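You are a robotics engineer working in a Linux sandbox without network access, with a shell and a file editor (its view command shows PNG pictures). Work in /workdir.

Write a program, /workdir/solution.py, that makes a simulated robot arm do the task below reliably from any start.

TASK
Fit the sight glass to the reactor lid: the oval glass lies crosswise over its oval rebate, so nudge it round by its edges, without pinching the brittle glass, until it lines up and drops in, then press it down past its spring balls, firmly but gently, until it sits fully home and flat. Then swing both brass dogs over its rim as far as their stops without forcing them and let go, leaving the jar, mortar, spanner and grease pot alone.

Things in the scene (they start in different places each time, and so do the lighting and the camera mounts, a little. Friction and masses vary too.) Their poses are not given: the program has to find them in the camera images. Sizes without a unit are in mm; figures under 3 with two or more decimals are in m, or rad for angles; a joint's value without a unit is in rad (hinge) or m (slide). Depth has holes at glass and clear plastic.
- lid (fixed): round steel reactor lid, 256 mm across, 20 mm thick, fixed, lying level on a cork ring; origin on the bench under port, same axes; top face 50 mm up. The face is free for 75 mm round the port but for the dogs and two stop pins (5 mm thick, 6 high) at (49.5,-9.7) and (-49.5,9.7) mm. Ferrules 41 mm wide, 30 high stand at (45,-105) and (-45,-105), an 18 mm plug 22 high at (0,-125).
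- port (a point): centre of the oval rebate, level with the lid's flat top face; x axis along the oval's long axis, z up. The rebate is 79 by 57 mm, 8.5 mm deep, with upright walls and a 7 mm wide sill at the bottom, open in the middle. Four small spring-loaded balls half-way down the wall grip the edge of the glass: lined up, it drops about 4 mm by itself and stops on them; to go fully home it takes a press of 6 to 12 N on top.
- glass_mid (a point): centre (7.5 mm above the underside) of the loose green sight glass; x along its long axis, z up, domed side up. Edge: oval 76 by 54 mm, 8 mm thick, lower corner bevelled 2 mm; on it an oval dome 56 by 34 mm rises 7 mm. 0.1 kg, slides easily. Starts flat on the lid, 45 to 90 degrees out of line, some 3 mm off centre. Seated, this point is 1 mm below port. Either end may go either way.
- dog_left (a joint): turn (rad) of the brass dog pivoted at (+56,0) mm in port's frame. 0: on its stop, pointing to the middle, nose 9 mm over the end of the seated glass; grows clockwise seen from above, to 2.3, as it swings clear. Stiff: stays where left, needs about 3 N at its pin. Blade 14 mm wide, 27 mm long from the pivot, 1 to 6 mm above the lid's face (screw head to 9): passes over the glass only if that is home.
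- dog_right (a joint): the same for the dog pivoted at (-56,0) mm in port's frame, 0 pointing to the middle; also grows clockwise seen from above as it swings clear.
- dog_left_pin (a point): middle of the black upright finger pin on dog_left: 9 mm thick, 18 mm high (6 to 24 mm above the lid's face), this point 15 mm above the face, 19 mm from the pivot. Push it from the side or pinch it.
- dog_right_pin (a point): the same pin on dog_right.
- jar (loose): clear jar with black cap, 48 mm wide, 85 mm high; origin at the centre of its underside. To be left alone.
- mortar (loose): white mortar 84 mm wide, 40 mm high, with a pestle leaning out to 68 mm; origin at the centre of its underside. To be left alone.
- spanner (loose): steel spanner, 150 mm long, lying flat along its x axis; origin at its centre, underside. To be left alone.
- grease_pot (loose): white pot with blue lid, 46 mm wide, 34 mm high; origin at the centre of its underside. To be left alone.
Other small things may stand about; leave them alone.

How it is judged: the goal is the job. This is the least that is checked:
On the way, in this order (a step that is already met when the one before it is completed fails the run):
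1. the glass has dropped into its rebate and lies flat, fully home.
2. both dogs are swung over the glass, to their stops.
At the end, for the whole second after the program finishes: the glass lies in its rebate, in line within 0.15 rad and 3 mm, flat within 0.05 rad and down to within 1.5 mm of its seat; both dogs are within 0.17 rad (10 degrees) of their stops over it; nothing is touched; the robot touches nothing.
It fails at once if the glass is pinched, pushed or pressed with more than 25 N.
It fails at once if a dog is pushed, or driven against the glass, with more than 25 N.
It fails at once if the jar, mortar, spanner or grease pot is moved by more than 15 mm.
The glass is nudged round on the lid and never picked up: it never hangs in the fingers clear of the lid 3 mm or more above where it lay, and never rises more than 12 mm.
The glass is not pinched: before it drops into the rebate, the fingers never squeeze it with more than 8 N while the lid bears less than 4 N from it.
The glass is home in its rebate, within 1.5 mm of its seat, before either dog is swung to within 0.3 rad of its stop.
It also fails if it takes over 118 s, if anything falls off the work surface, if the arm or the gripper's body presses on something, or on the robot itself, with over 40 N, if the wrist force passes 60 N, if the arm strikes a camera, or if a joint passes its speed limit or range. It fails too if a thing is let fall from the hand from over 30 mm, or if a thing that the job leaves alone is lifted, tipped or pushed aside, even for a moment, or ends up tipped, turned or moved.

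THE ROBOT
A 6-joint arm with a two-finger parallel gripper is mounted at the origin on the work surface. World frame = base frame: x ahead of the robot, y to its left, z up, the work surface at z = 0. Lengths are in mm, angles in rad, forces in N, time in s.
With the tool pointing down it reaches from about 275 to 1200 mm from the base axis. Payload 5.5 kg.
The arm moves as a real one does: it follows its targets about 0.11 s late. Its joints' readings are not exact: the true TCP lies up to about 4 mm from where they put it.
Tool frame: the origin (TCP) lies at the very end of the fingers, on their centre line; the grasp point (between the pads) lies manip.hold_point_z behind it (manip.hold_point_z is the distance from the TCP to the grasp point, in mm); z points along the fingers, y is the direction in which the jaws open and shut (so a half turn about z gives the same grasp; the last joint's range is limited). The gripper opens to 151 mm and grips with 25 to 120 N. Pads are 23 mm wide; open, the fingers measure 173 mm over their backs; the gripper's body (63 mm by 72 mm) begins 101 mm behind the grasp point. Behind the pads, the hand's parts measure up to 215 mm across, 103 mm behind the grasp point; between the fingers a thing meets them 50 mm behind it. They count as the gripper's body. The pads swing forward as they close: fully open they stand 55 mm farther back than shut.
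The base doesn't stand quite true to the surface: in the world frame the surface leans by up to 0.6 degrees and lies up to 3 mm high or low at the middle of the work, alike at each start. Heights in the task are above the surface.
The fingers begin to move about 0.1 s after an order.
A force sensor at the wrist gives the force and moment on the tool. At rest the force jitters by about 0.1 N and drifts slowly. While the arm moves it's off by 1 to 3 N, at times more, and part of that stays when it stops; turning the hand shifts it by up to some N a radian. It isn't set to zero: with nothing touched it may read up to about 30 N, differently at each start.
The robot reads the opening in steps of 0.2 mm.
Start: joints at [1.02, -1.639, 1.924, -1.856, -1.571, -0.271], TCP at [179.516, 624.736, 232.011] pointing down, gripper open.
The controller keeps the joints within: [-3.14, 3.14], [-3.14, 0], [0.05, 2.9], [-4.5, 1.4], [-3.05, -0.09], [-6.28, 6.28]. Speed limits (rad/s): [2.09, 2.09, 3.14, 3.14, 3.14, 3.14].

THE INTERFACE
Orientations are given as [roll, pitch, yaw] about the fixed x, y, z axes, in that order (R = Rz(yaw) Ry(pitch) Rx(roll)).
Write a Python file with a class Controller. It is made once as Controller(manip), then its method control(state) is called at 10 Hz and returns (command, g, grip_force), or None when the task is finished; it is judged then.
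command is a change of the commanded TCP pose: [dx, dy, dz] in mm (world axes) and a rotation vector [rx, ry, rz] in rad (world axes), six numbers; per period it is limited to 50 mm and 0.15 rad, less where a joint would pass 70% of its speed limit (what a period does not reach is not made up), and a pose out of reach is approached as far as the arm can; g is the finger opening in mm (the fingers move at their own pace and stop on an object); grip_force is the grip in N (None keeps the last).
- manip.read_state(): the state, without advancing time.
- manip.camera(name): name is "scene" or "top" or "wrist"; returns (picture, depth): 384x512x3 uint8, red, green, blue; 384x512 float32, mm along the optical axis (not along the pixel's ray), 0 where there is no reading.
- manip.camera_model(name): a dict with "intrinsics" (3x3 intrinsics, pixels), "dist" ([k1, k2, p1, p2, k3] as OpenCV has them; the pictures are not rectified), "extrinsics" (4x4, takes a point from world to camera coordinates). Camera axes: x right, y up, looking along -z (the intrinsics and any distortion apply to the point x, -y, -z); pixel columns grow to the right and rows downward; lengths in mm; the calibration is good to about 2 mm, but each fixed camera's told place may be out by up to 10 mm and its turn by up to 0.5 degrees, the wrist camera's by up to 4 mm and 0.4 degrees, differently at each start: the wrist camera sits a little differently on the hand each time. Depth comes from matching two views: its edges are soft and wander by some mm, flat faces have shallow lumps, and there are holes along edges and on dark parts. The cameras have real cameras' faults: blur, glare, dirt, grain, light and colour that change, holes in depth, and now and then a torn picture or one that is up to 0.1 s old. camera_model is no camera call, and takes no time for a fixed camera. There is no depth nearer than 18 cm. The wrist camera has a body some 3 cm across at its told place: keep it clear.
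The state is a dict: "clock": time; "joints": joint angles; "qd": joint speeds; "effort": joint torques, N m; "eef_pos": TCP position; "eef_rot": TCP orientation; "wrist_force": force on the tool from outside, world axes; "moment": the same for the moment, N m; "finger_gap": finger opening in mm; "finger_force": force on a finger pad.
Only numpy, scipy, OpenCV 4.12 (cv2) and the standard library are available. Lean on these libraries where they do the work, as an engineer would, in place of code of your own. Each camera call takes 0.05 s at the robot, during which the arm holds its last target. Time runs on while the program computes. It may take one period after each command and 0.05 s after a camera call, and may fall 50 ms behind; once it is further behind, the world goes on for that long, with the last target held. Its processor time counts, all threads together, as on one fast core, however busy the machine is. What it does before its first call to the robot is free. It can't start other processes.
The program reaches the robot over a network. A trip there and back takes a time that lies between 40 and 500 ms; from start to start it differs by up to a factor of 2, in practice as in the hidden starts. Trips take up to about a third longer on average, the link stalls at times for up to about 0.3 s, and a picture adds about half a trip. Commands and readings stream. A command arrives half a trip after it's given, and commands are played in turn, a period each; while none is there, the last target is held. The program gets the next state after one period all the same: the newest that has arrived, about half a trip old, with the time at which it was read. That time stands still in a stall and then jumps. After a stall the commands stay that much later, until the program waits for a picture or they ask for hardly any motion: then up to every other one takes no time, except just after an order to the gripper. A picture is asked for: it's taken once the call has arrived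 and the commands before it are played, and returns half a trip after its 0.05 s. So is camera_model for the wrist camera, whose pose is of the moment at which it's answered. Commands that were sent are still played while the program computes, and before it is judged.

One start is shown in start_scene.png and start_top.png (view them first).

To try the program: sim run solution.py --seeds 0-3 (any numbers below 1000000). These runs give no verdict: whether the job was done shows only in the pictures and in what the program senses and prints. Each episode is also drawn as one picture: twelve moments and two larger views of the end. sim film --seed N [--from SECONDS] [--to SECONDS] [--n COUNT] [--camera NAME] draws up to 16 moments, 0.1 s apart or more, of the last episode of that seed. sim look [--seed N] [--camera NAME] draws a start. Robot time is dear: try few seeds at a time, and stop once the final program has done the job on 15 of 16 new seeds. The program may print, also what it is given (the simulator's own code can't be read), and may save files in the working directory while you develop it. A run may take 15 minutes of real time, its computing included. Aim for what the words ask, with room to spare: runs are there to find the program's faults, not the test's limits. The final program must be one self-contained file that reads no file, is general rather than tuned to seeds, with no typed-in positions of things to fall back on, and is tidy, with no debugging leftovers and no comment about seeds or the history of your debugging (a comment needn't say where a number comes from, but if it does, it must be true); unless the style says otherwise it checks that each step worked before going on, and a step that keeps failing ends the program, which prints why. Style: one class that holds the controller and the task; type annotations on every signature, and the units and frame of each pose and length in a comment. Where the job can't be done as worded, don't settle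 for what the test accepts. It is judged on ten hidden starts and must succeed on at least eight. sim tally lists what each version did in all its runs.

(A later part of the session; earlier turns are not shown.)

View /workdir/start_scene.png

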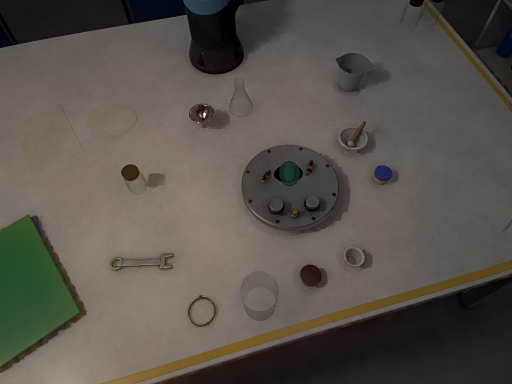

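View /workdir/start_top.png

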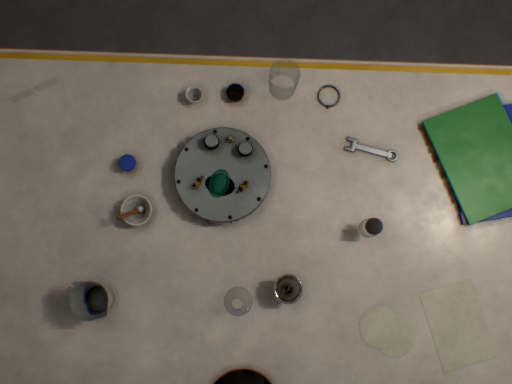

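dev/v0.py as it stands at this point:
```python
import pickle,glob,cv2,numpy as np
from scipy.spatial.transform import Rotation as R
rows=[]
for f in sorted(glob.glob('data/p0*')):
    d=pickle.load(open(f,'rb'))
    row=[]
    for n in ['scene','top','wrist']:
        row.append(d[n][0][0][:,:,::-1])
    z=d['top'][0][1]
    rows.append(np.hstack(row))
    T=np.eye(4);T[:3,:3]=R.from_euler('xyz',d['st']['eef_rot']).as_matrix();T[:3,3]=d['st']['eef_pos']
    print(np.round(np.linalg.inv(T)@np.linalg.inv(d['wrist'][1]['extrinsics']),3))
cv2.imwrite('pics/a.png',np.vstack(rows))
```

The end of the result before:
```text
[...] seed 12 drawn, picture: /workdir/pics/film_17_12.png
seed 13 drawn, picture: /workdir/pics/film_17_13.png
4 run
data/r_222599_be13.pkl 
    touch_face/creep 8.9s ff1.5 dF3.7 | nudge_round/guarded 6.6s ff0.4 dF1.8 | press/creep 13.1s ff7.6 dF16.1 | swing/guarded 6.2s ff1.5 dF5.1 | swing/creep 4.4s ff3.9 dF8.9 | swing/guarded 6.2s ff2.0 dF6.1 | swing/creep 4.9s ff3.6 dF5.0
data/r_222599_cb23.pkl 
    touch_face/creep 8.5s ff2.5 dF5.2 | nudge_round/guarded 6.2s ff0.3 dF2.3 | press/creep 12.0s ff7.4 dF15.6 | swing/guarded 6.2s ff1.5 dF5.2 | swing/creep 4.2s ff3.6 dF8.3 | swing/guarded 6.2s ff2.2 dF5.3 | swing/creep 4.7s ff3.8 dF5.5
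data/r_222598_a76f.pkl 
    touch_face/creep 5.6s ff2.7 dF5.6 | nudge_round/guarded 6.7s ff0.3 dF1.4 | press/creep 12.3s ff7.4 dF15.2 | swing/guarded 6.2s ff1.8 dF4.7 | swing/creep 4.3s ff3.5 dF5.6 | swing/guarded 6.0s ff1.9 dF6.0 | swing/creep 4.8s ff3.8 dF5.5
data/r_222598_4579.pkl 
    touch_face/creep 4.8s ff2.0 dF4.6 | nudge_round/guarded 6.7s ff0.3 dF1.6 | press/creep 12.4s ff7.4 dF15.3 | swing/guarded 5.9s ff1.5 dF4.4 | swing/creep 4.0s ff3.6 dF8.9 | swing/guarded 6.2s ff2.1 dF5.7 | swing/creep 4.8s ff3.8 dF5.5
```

```bash
cd /workdir; sim run solution.py --seeds 100-107
```

```text
seed 100: ran (82.08 s, 0.39 s of it while the program computed)
  peaks (forces smoothed over 0.04 s; joint_speed as a share of its limit): {'wrist_N': 16.28, 'joint_speed': 0.43}
  printed:
    Nudged: the glass is 0.7 mm off centre and -0.03 rad out of line.
    Pressed: the glass is 0.0 mm above its seat.
    The dogs stand 2.14 and 1.98 rad from their stops.
    The dogs stand 0.00 and 0.00 rad from their stops.
    Done: the glass is home and both dogs are on their stops.
seed 101: ran (86.35 s, 0.38 s of it while the program computed)
  peaks (forces smoothed over 0.04 s; joint_speed as a share of its limit): {'wrist_N': 16.7, 'joint_speed': 0.43}
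  printed:
    Nudged: the glass is 0.8 mm off centre and 0.02 rad out of line.
    Pressed: the glass is -0.3 mm above its seat.
    The dogs stand 2.24 and 1.98 rad from their stops.
    The dogs stand 0.00 and 0.00 rad from their stops.
    Done: the glass is home and both dogs are on their stops.
seed 102: ran (82.58 s, 0.41 s of it while the program computed)
  peaks (forces smoothed over 0.04 s; joint_speed as a share of its limit): {'wrist_N': 16.48, 'joint_speed': 0.43}
  printed:
    Nudged: the glass is 1.0 mm off centre and -0.01 rad out of line.
    Pressed: the glass is -0.0 mm above its seat.
    The dogs stand 2.26 and 2.02 rad from their stops.
    The dogs stand -0.02 and 0.02 rad from their stops.
    Done: the glass is home and both dogs are on their stops.
seed 103: ran (80.78 s, 0.43 s of it while the program computed)
  peaks (forces smoothed over 0.04 s; joint_speed as a share of its limit): {'wrist_N': 15.95, 'joint_speed': 0.48}
  printed:
    Nudged: the glass is 1.0 mm off centre and -0.01 rad out of line.
    Pressed: the glass is -0.1 mm above its seat.
    The dogs stand 2.16 and 2.06 rad from their stops.
    The dogs stand 0.00 and -0.02 rad from their stops.
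    Done: the glass is home and both dogs are on their stops.
seed 104: ran (81.53 s, 0.4 s of it while the program computed)
  peaks (forces smoothed over 0.04 s; joint_speed as a share of its limit): {'wrist_N': 16.53, 'joint_speed': 0.43}
  printed:
    Nudged: the glass is 1.0 mm off centre and 0.03 rad out of line.
    Pressed: the glass is -0.1 mm above its seat.
    The dogs stand 2.14 and 2.20 rad from their stops.
    The dogs stand 0.00 and 0.00 rad from their stops.
    Done: the glass is home and both dogs are on their stops.
seed 105: ran (85.66 s, 0.42 s of it while the program computed)
  peaks (forces smoothed over 0.04 s; joint_speed as a share of its limit): {'wrist_N': 16.46, 'joint_speed': 0.45}
  printed:
    Nudged: the glass is 1.4 mm off centre and -0.00 rad out of line.
    Pressed: the glass is -0.1 mm above its seat.
    The dogs stand 2.14 and 2.00 rad from their stops.
    The dogs stand 0.00 and 0.00 rad from their stops.
    Done: the glass is home and both dogs are on their stops.
seed 106: ran (84.19 s, 0.41 s of it while the program computed)
  peaks (forces smoothed over 0.04 s; joint_speed as a share of its limit): {'wrist_N': 16.26, 'joint_speed': 0.48}
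  printed:
    Nudged: the glass is 0.8 mm off centre and 0.02 rad out of line.
    Pressed: the glass is -0.2 mm above its seat.
    The dogs stand 2.04 and 1.92 rad from their stops.
    The dogs stand 0.00 and 0.00 rad from their stops.
    Done: the glass is home and both dogs are on their stops.
seed 107: ran (81.7 s, 0.38 s of it while the program computed)
  peaks (forces smoothed over 0.04 s; joint_speed as a share of its limit): {'wrist_N': 15.95, 'joint_speed': 0.42}
  printed:
    Nudged: the glass is 1.6 mm off centre and -0.05 rad out of line.
    Pressed: the glass is 0.0 mm above its seat.
    The dogs stand 1.96 and 2.20 rad from their stops.
    The dogs stand 0.00 and 0.00 rad from their stops.
    Done: the glass is home and both dogs are on their stops.
seed 100 drawn, picture: /workdir/pics/film_25_100.png
seed 101 drawn, picture: /workdir/pics/film_25_101.png
seed 102 drawn, picture: /workdir/pics/film_25_102.png
seed 103 drawn, picture: /workdir/pics/film_25_103.png
seed 104 drawn, picture: /workdir/pics/film_25_104.png
seed 105 drawn, picture: /workdir/pics/film_25_105.png
seed 106 drawn, picture: /workdir/pics/film_25_106.png
seed 107 drawn, picture: /workdir/pics/film_25_107.png
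8 run
```

```bash
cd /workdir; sim run solution.py --seeds 108-115 | grep -v drawn; python3 - <<'E'
import cv2,glob,numpy as np
fs=sorted(glob.glob('pics/film_*_1[01][0-9].png'),key=lambda f:f[-7:])
T=[]
for f in fs:
    im=cv2.imread(f)[675:]; w=im[40:260,150:490]; t=cv2.resize(im[:,600:],(293,220))
    w=np.hstack([w,t]); cv2.putText(w,f[-7:-4],(3,15),0,.5,(0,255,255),1); T.append(w)
while len(T)%3: T.append(T[0]*0)
cv2.imwrite('pics/a.png',np.vstack([np.hstack(T[i:i+3]) for i in range(0,len(T),3)])); print(len(fs))
E
sim tally
```

View /workdir/pics/a.png

View /workdir/pics/film_25_107.png

```text
seed 108: ran (80.26 s, 0.38 s of it while the program computed)
  peaks (forces smoothed over 0.04 s; joint_speed as a share of its limit): {'wrist_N': 16.38, 'joint_speed': 0.48}
  printed:
    Nudged: the glass is 0.6 mm off centre and -0.04 rad out of line.
    Pressed: the glass is -0.0 mm above its seat.
    The dogs stand 2.06 and 2.12 rad from their stops.
    The dogs stand -0.02 and 0.00 rad from their stops.
    Done: the glass is home and both dogs are on their stops.
seed 109: ran (82.3 s, 0.4 s of it while the program computed)
  peaks (forces smoothed over 0.04 s; joint_speed as a share of its limit): {'wrist_N': 15.88, 'joint_speed': 0.41}
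  printed:
    Nudged: the glass is 0.7 mm off centre and -0.01 rad out of line.
    Pressed: the glass is -0.0 mm above its seat.
    The dogs stand 2.10 and 2.28 rad from their stops.
    The dogs stand 0.00 and 0.00 rad from their stops.
    Done: the glass is home and both dogs are on their stops.
seed 110: ran (84.24 s, 0.4 s of it while the program computed)
  peaks (forces smoothed over 0.04 s; joint_speed as a share of its limit): {'wrist_N': 15.89, 'joint_speed': 0.41}
  printed:
    Nudged: the glass is 1.2 mm off centre and -0.03 rad out of line.
    Pressed: the glass is 0.0 mm above its seat.
    The dogs stand 1.96 and 2.08 rad from their stops.
    The dogs stand 0.00 and 0.00 rad from their stops.
    Done: the glass is home and both dogs are on their stops.
seed 111: ran (79.78 s, 0.4 s of it while the program computed)
  peaks (forces smoothed over 0.04 s; joint_speed as a share of its limit): {'wrist_N': 16.15, 'joint_speed': 0.46}
  printed:
    Nudged: the glass is 1.3 mm off centre and -0.02 rad out of line.
    Pressed: the glass is -0.2 mm above its seat.
    The dogs stand 2.00 and 1.98 rad from their stops.
    The dogs stand 0.00 and 0.00 rad from their stops.
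    Done: the glass is home and both dogs are on their stops.
seed 112: ran (82.66 s, 0.41 s of it while the program computed)
  peaks (forces smoothed over 0.04 s; joint_speed as a share of its limit): {'wrist_N': 16.45, 'joint_speed': 0.45}
  printed:
    Nudged: the glass is 0.7 mm off centre and 0.01 rad out of line.
    Pressed: the glass is -0.0 mm above its seat.
    The dogs stand 2.04 and 2.16 rad from their stops.
    The dogs stand 0.00 and 0.00 rad from their stops.
    Done: the glass is home and both dogs are on their stops.
seed 113: ran (79.66 s, 0.41 s of it while the program computed)
  peaks (forces smoothed over 0.04 s; joint_speed as a share of its limit): {'wrist_N': 17.43, 'joint_speed': 0.44}
  printed:
    Nudged: the glass is 0.8 mm off centre and 0.01 rad out of line.
    Pressed: the glass is -0.2 mm above its seat.
    The dogs stand 1.92 and 2.16 rad from their stops.
    The dogs stand 0.00 and 0.00 rad from their stops.
    Done: the glass is home and both dogs are on their stops.
seed 114: ran (82.06 s, 0.38 s of it while the program computed)
  peaks (forces smoothed over 0.04 s; joint_speed as a share of its limit): {'wrist_N': 16.2, 'joint_speed': 0.5}
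  printed:
    Nudged: the glass is 1.2 mm off centre and -0.01 rad out of line.
    Pressed: the glass is -0.0 mm above its seat.
    The dogs stand 2.22 and 1.94 rad from their stops.
    The dogs stand 0.00 and 0.00 rad from their stops.
    Done: the glass is home and both dogs are on their stops.
seed 115: ran (82.14 s, 0.38 s of it while the program computed)
  peaks (forces smoothed over 0.04 s; joint_speed as a share of its limit): {'wrist_N': 16.99, 'joint_speed': 0.45}
  printed:
    Nudged: the glass is 1.0 mm off centre and 0.01 rad out of line.
    Pressed: the glass is -0.2 mm above its seat.
    The dogs stand 2.00 and 2.06 rad from their stops.
    The dogs stand 0.00 and 0.00 rad from their stops.
    Done: the glass is home and both dogs are on their stops.
8 run
16
version 1, dev/probe0.py: 3 runs, on seeds 0-2; peak wrist force 0 N, highest fall 0 mm, largest shift of a thing to be left alone 0 mm
version 2, dev/probe1.py: 2 runs, on seeds 0-1; peak wrist force 61 N, highest fall 0 mm, largest shift of a thing to be left alone 0 mm
version 3, dev/probe1.py: 2 runs, on seeds 1-2; peak wrist force 17 N, highest fall 0 mm, largest shift of a thing to be left alone 0 mm
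version 4, dev/dbg.py: 1 runs, on seeds 1; peak wrist force 11 N, highest fall 0 mm, largest shift of a thing to be left alone 0 mm
version 5, dev/dbg2.py: 1 runs, on seeds 2; peak wrist force 16 N, highest fall 0 mm, largest shift of a thing to be left alone 0 mm
version 6, dev/dbg.py: 4 runs, on seeds 3-6; peak wrist force 18 N, highest fall 0 mm, largest shift of a thing to be left alone 0 mm
version 7, dev/dbg.py: 4 runs, on seeds 10-13; peak wrist force 17 N, highest fall 0 mm, largest shift of a thing to be left alone 0 mm
version 8, solution.py as it stands: 16 runs, on seeds 100-115; peak wrist force 17 N, highest fall 0 mm, largest shift of a thing to be left alone 0 mm
```

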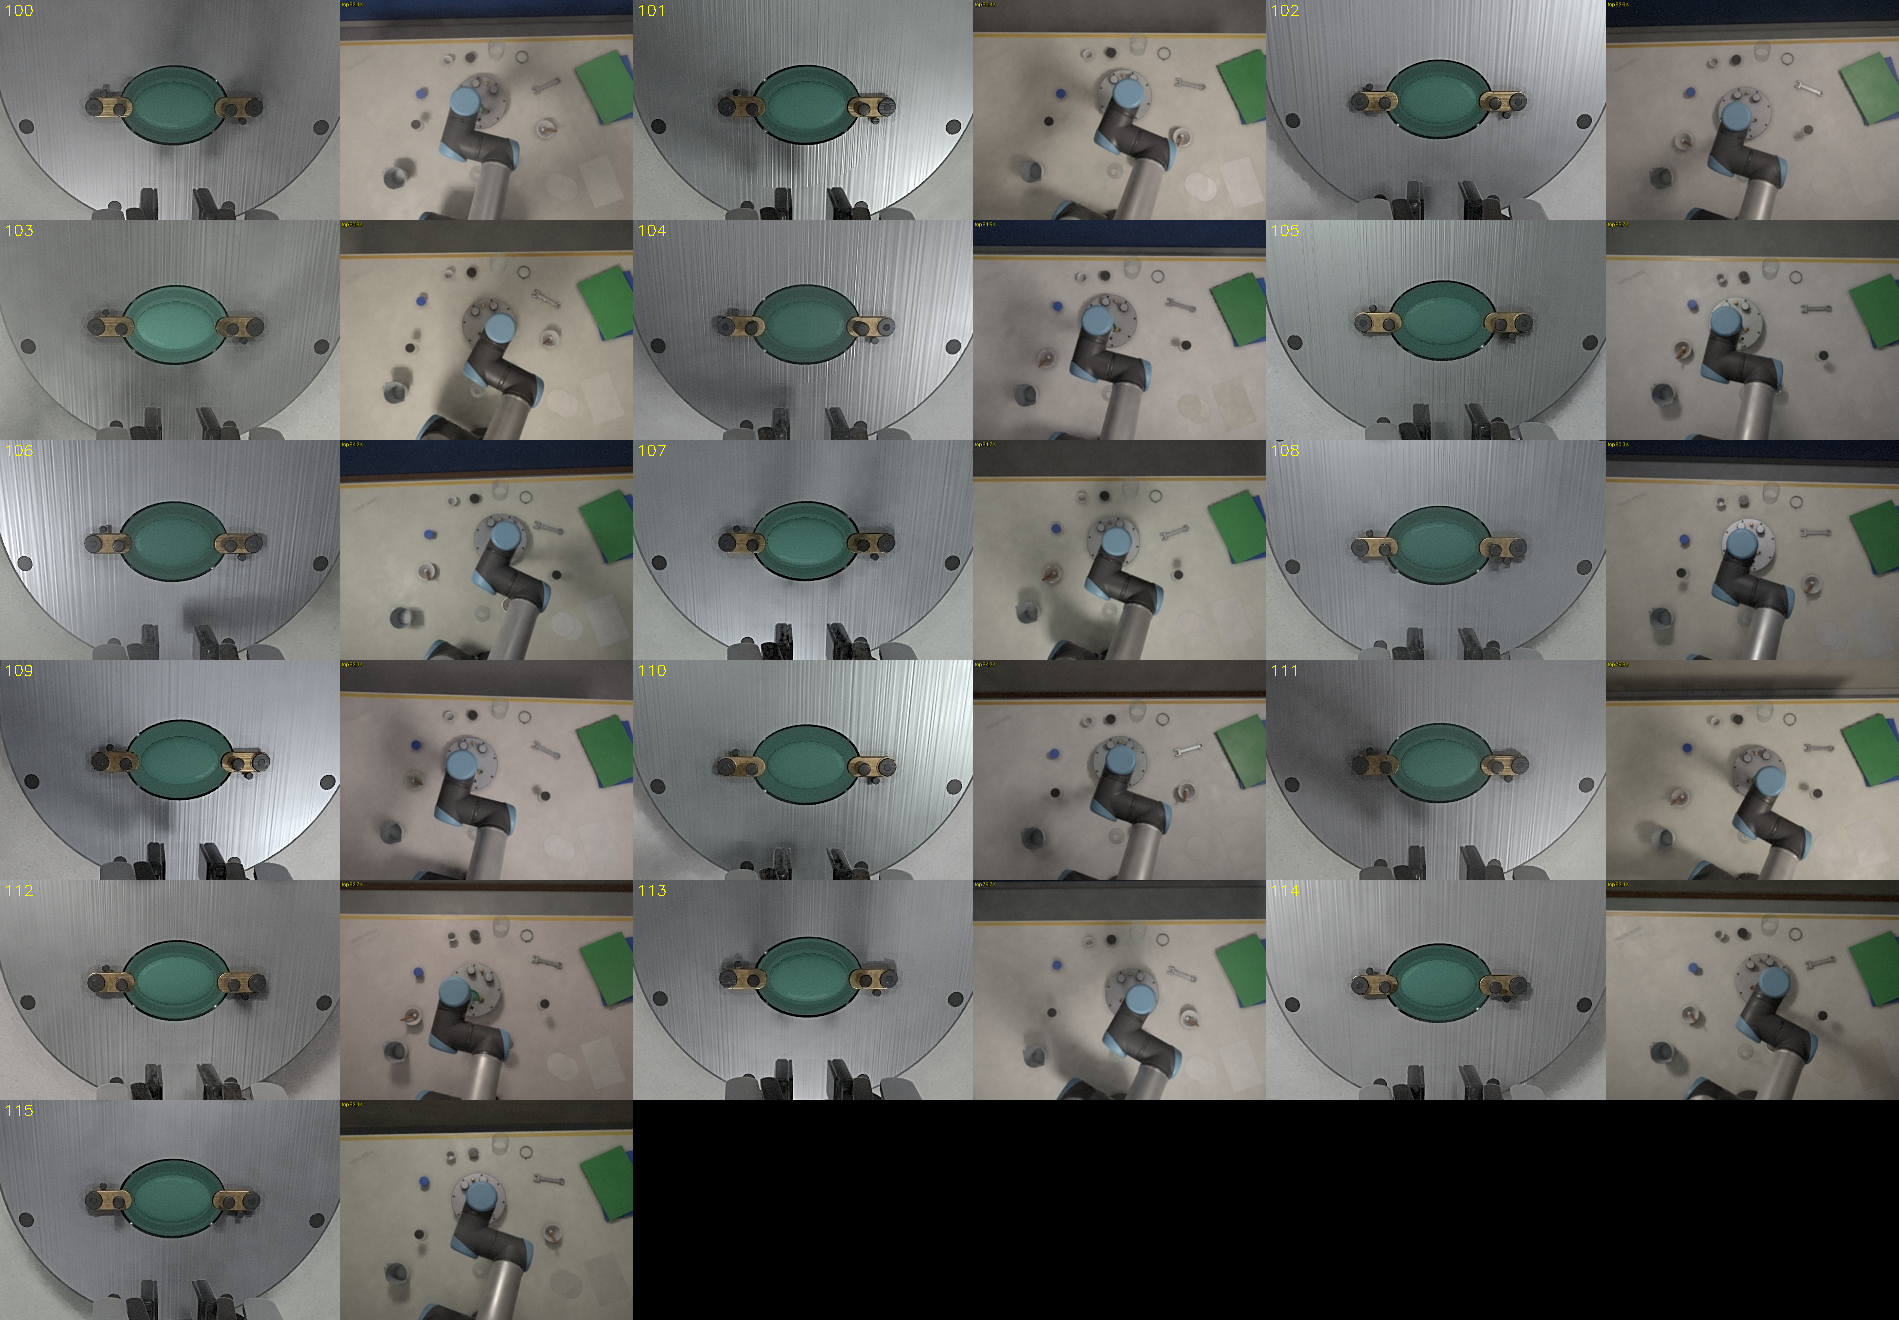

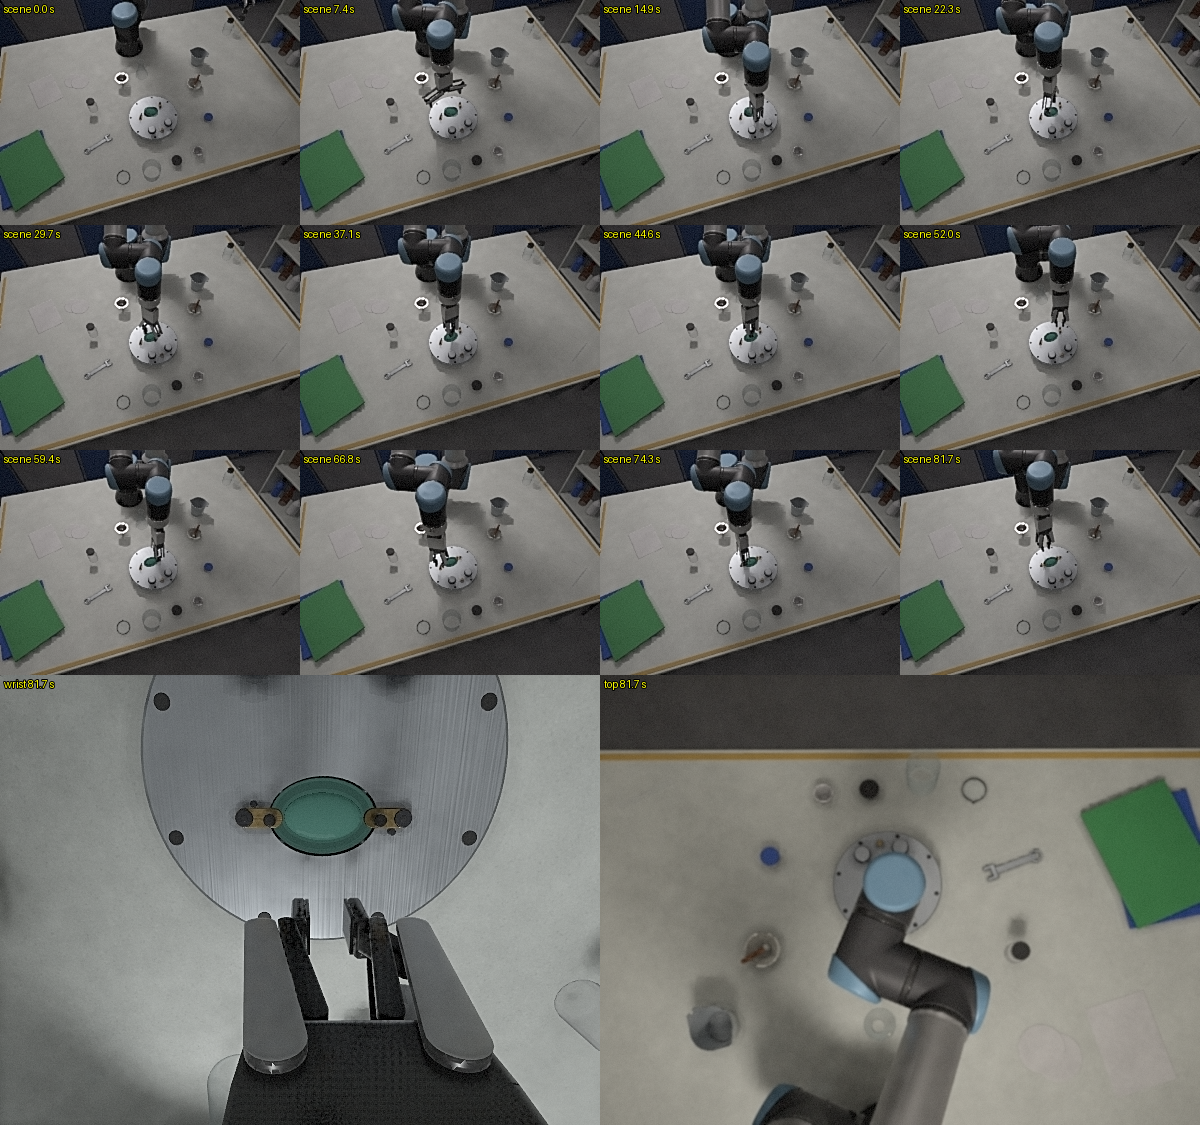

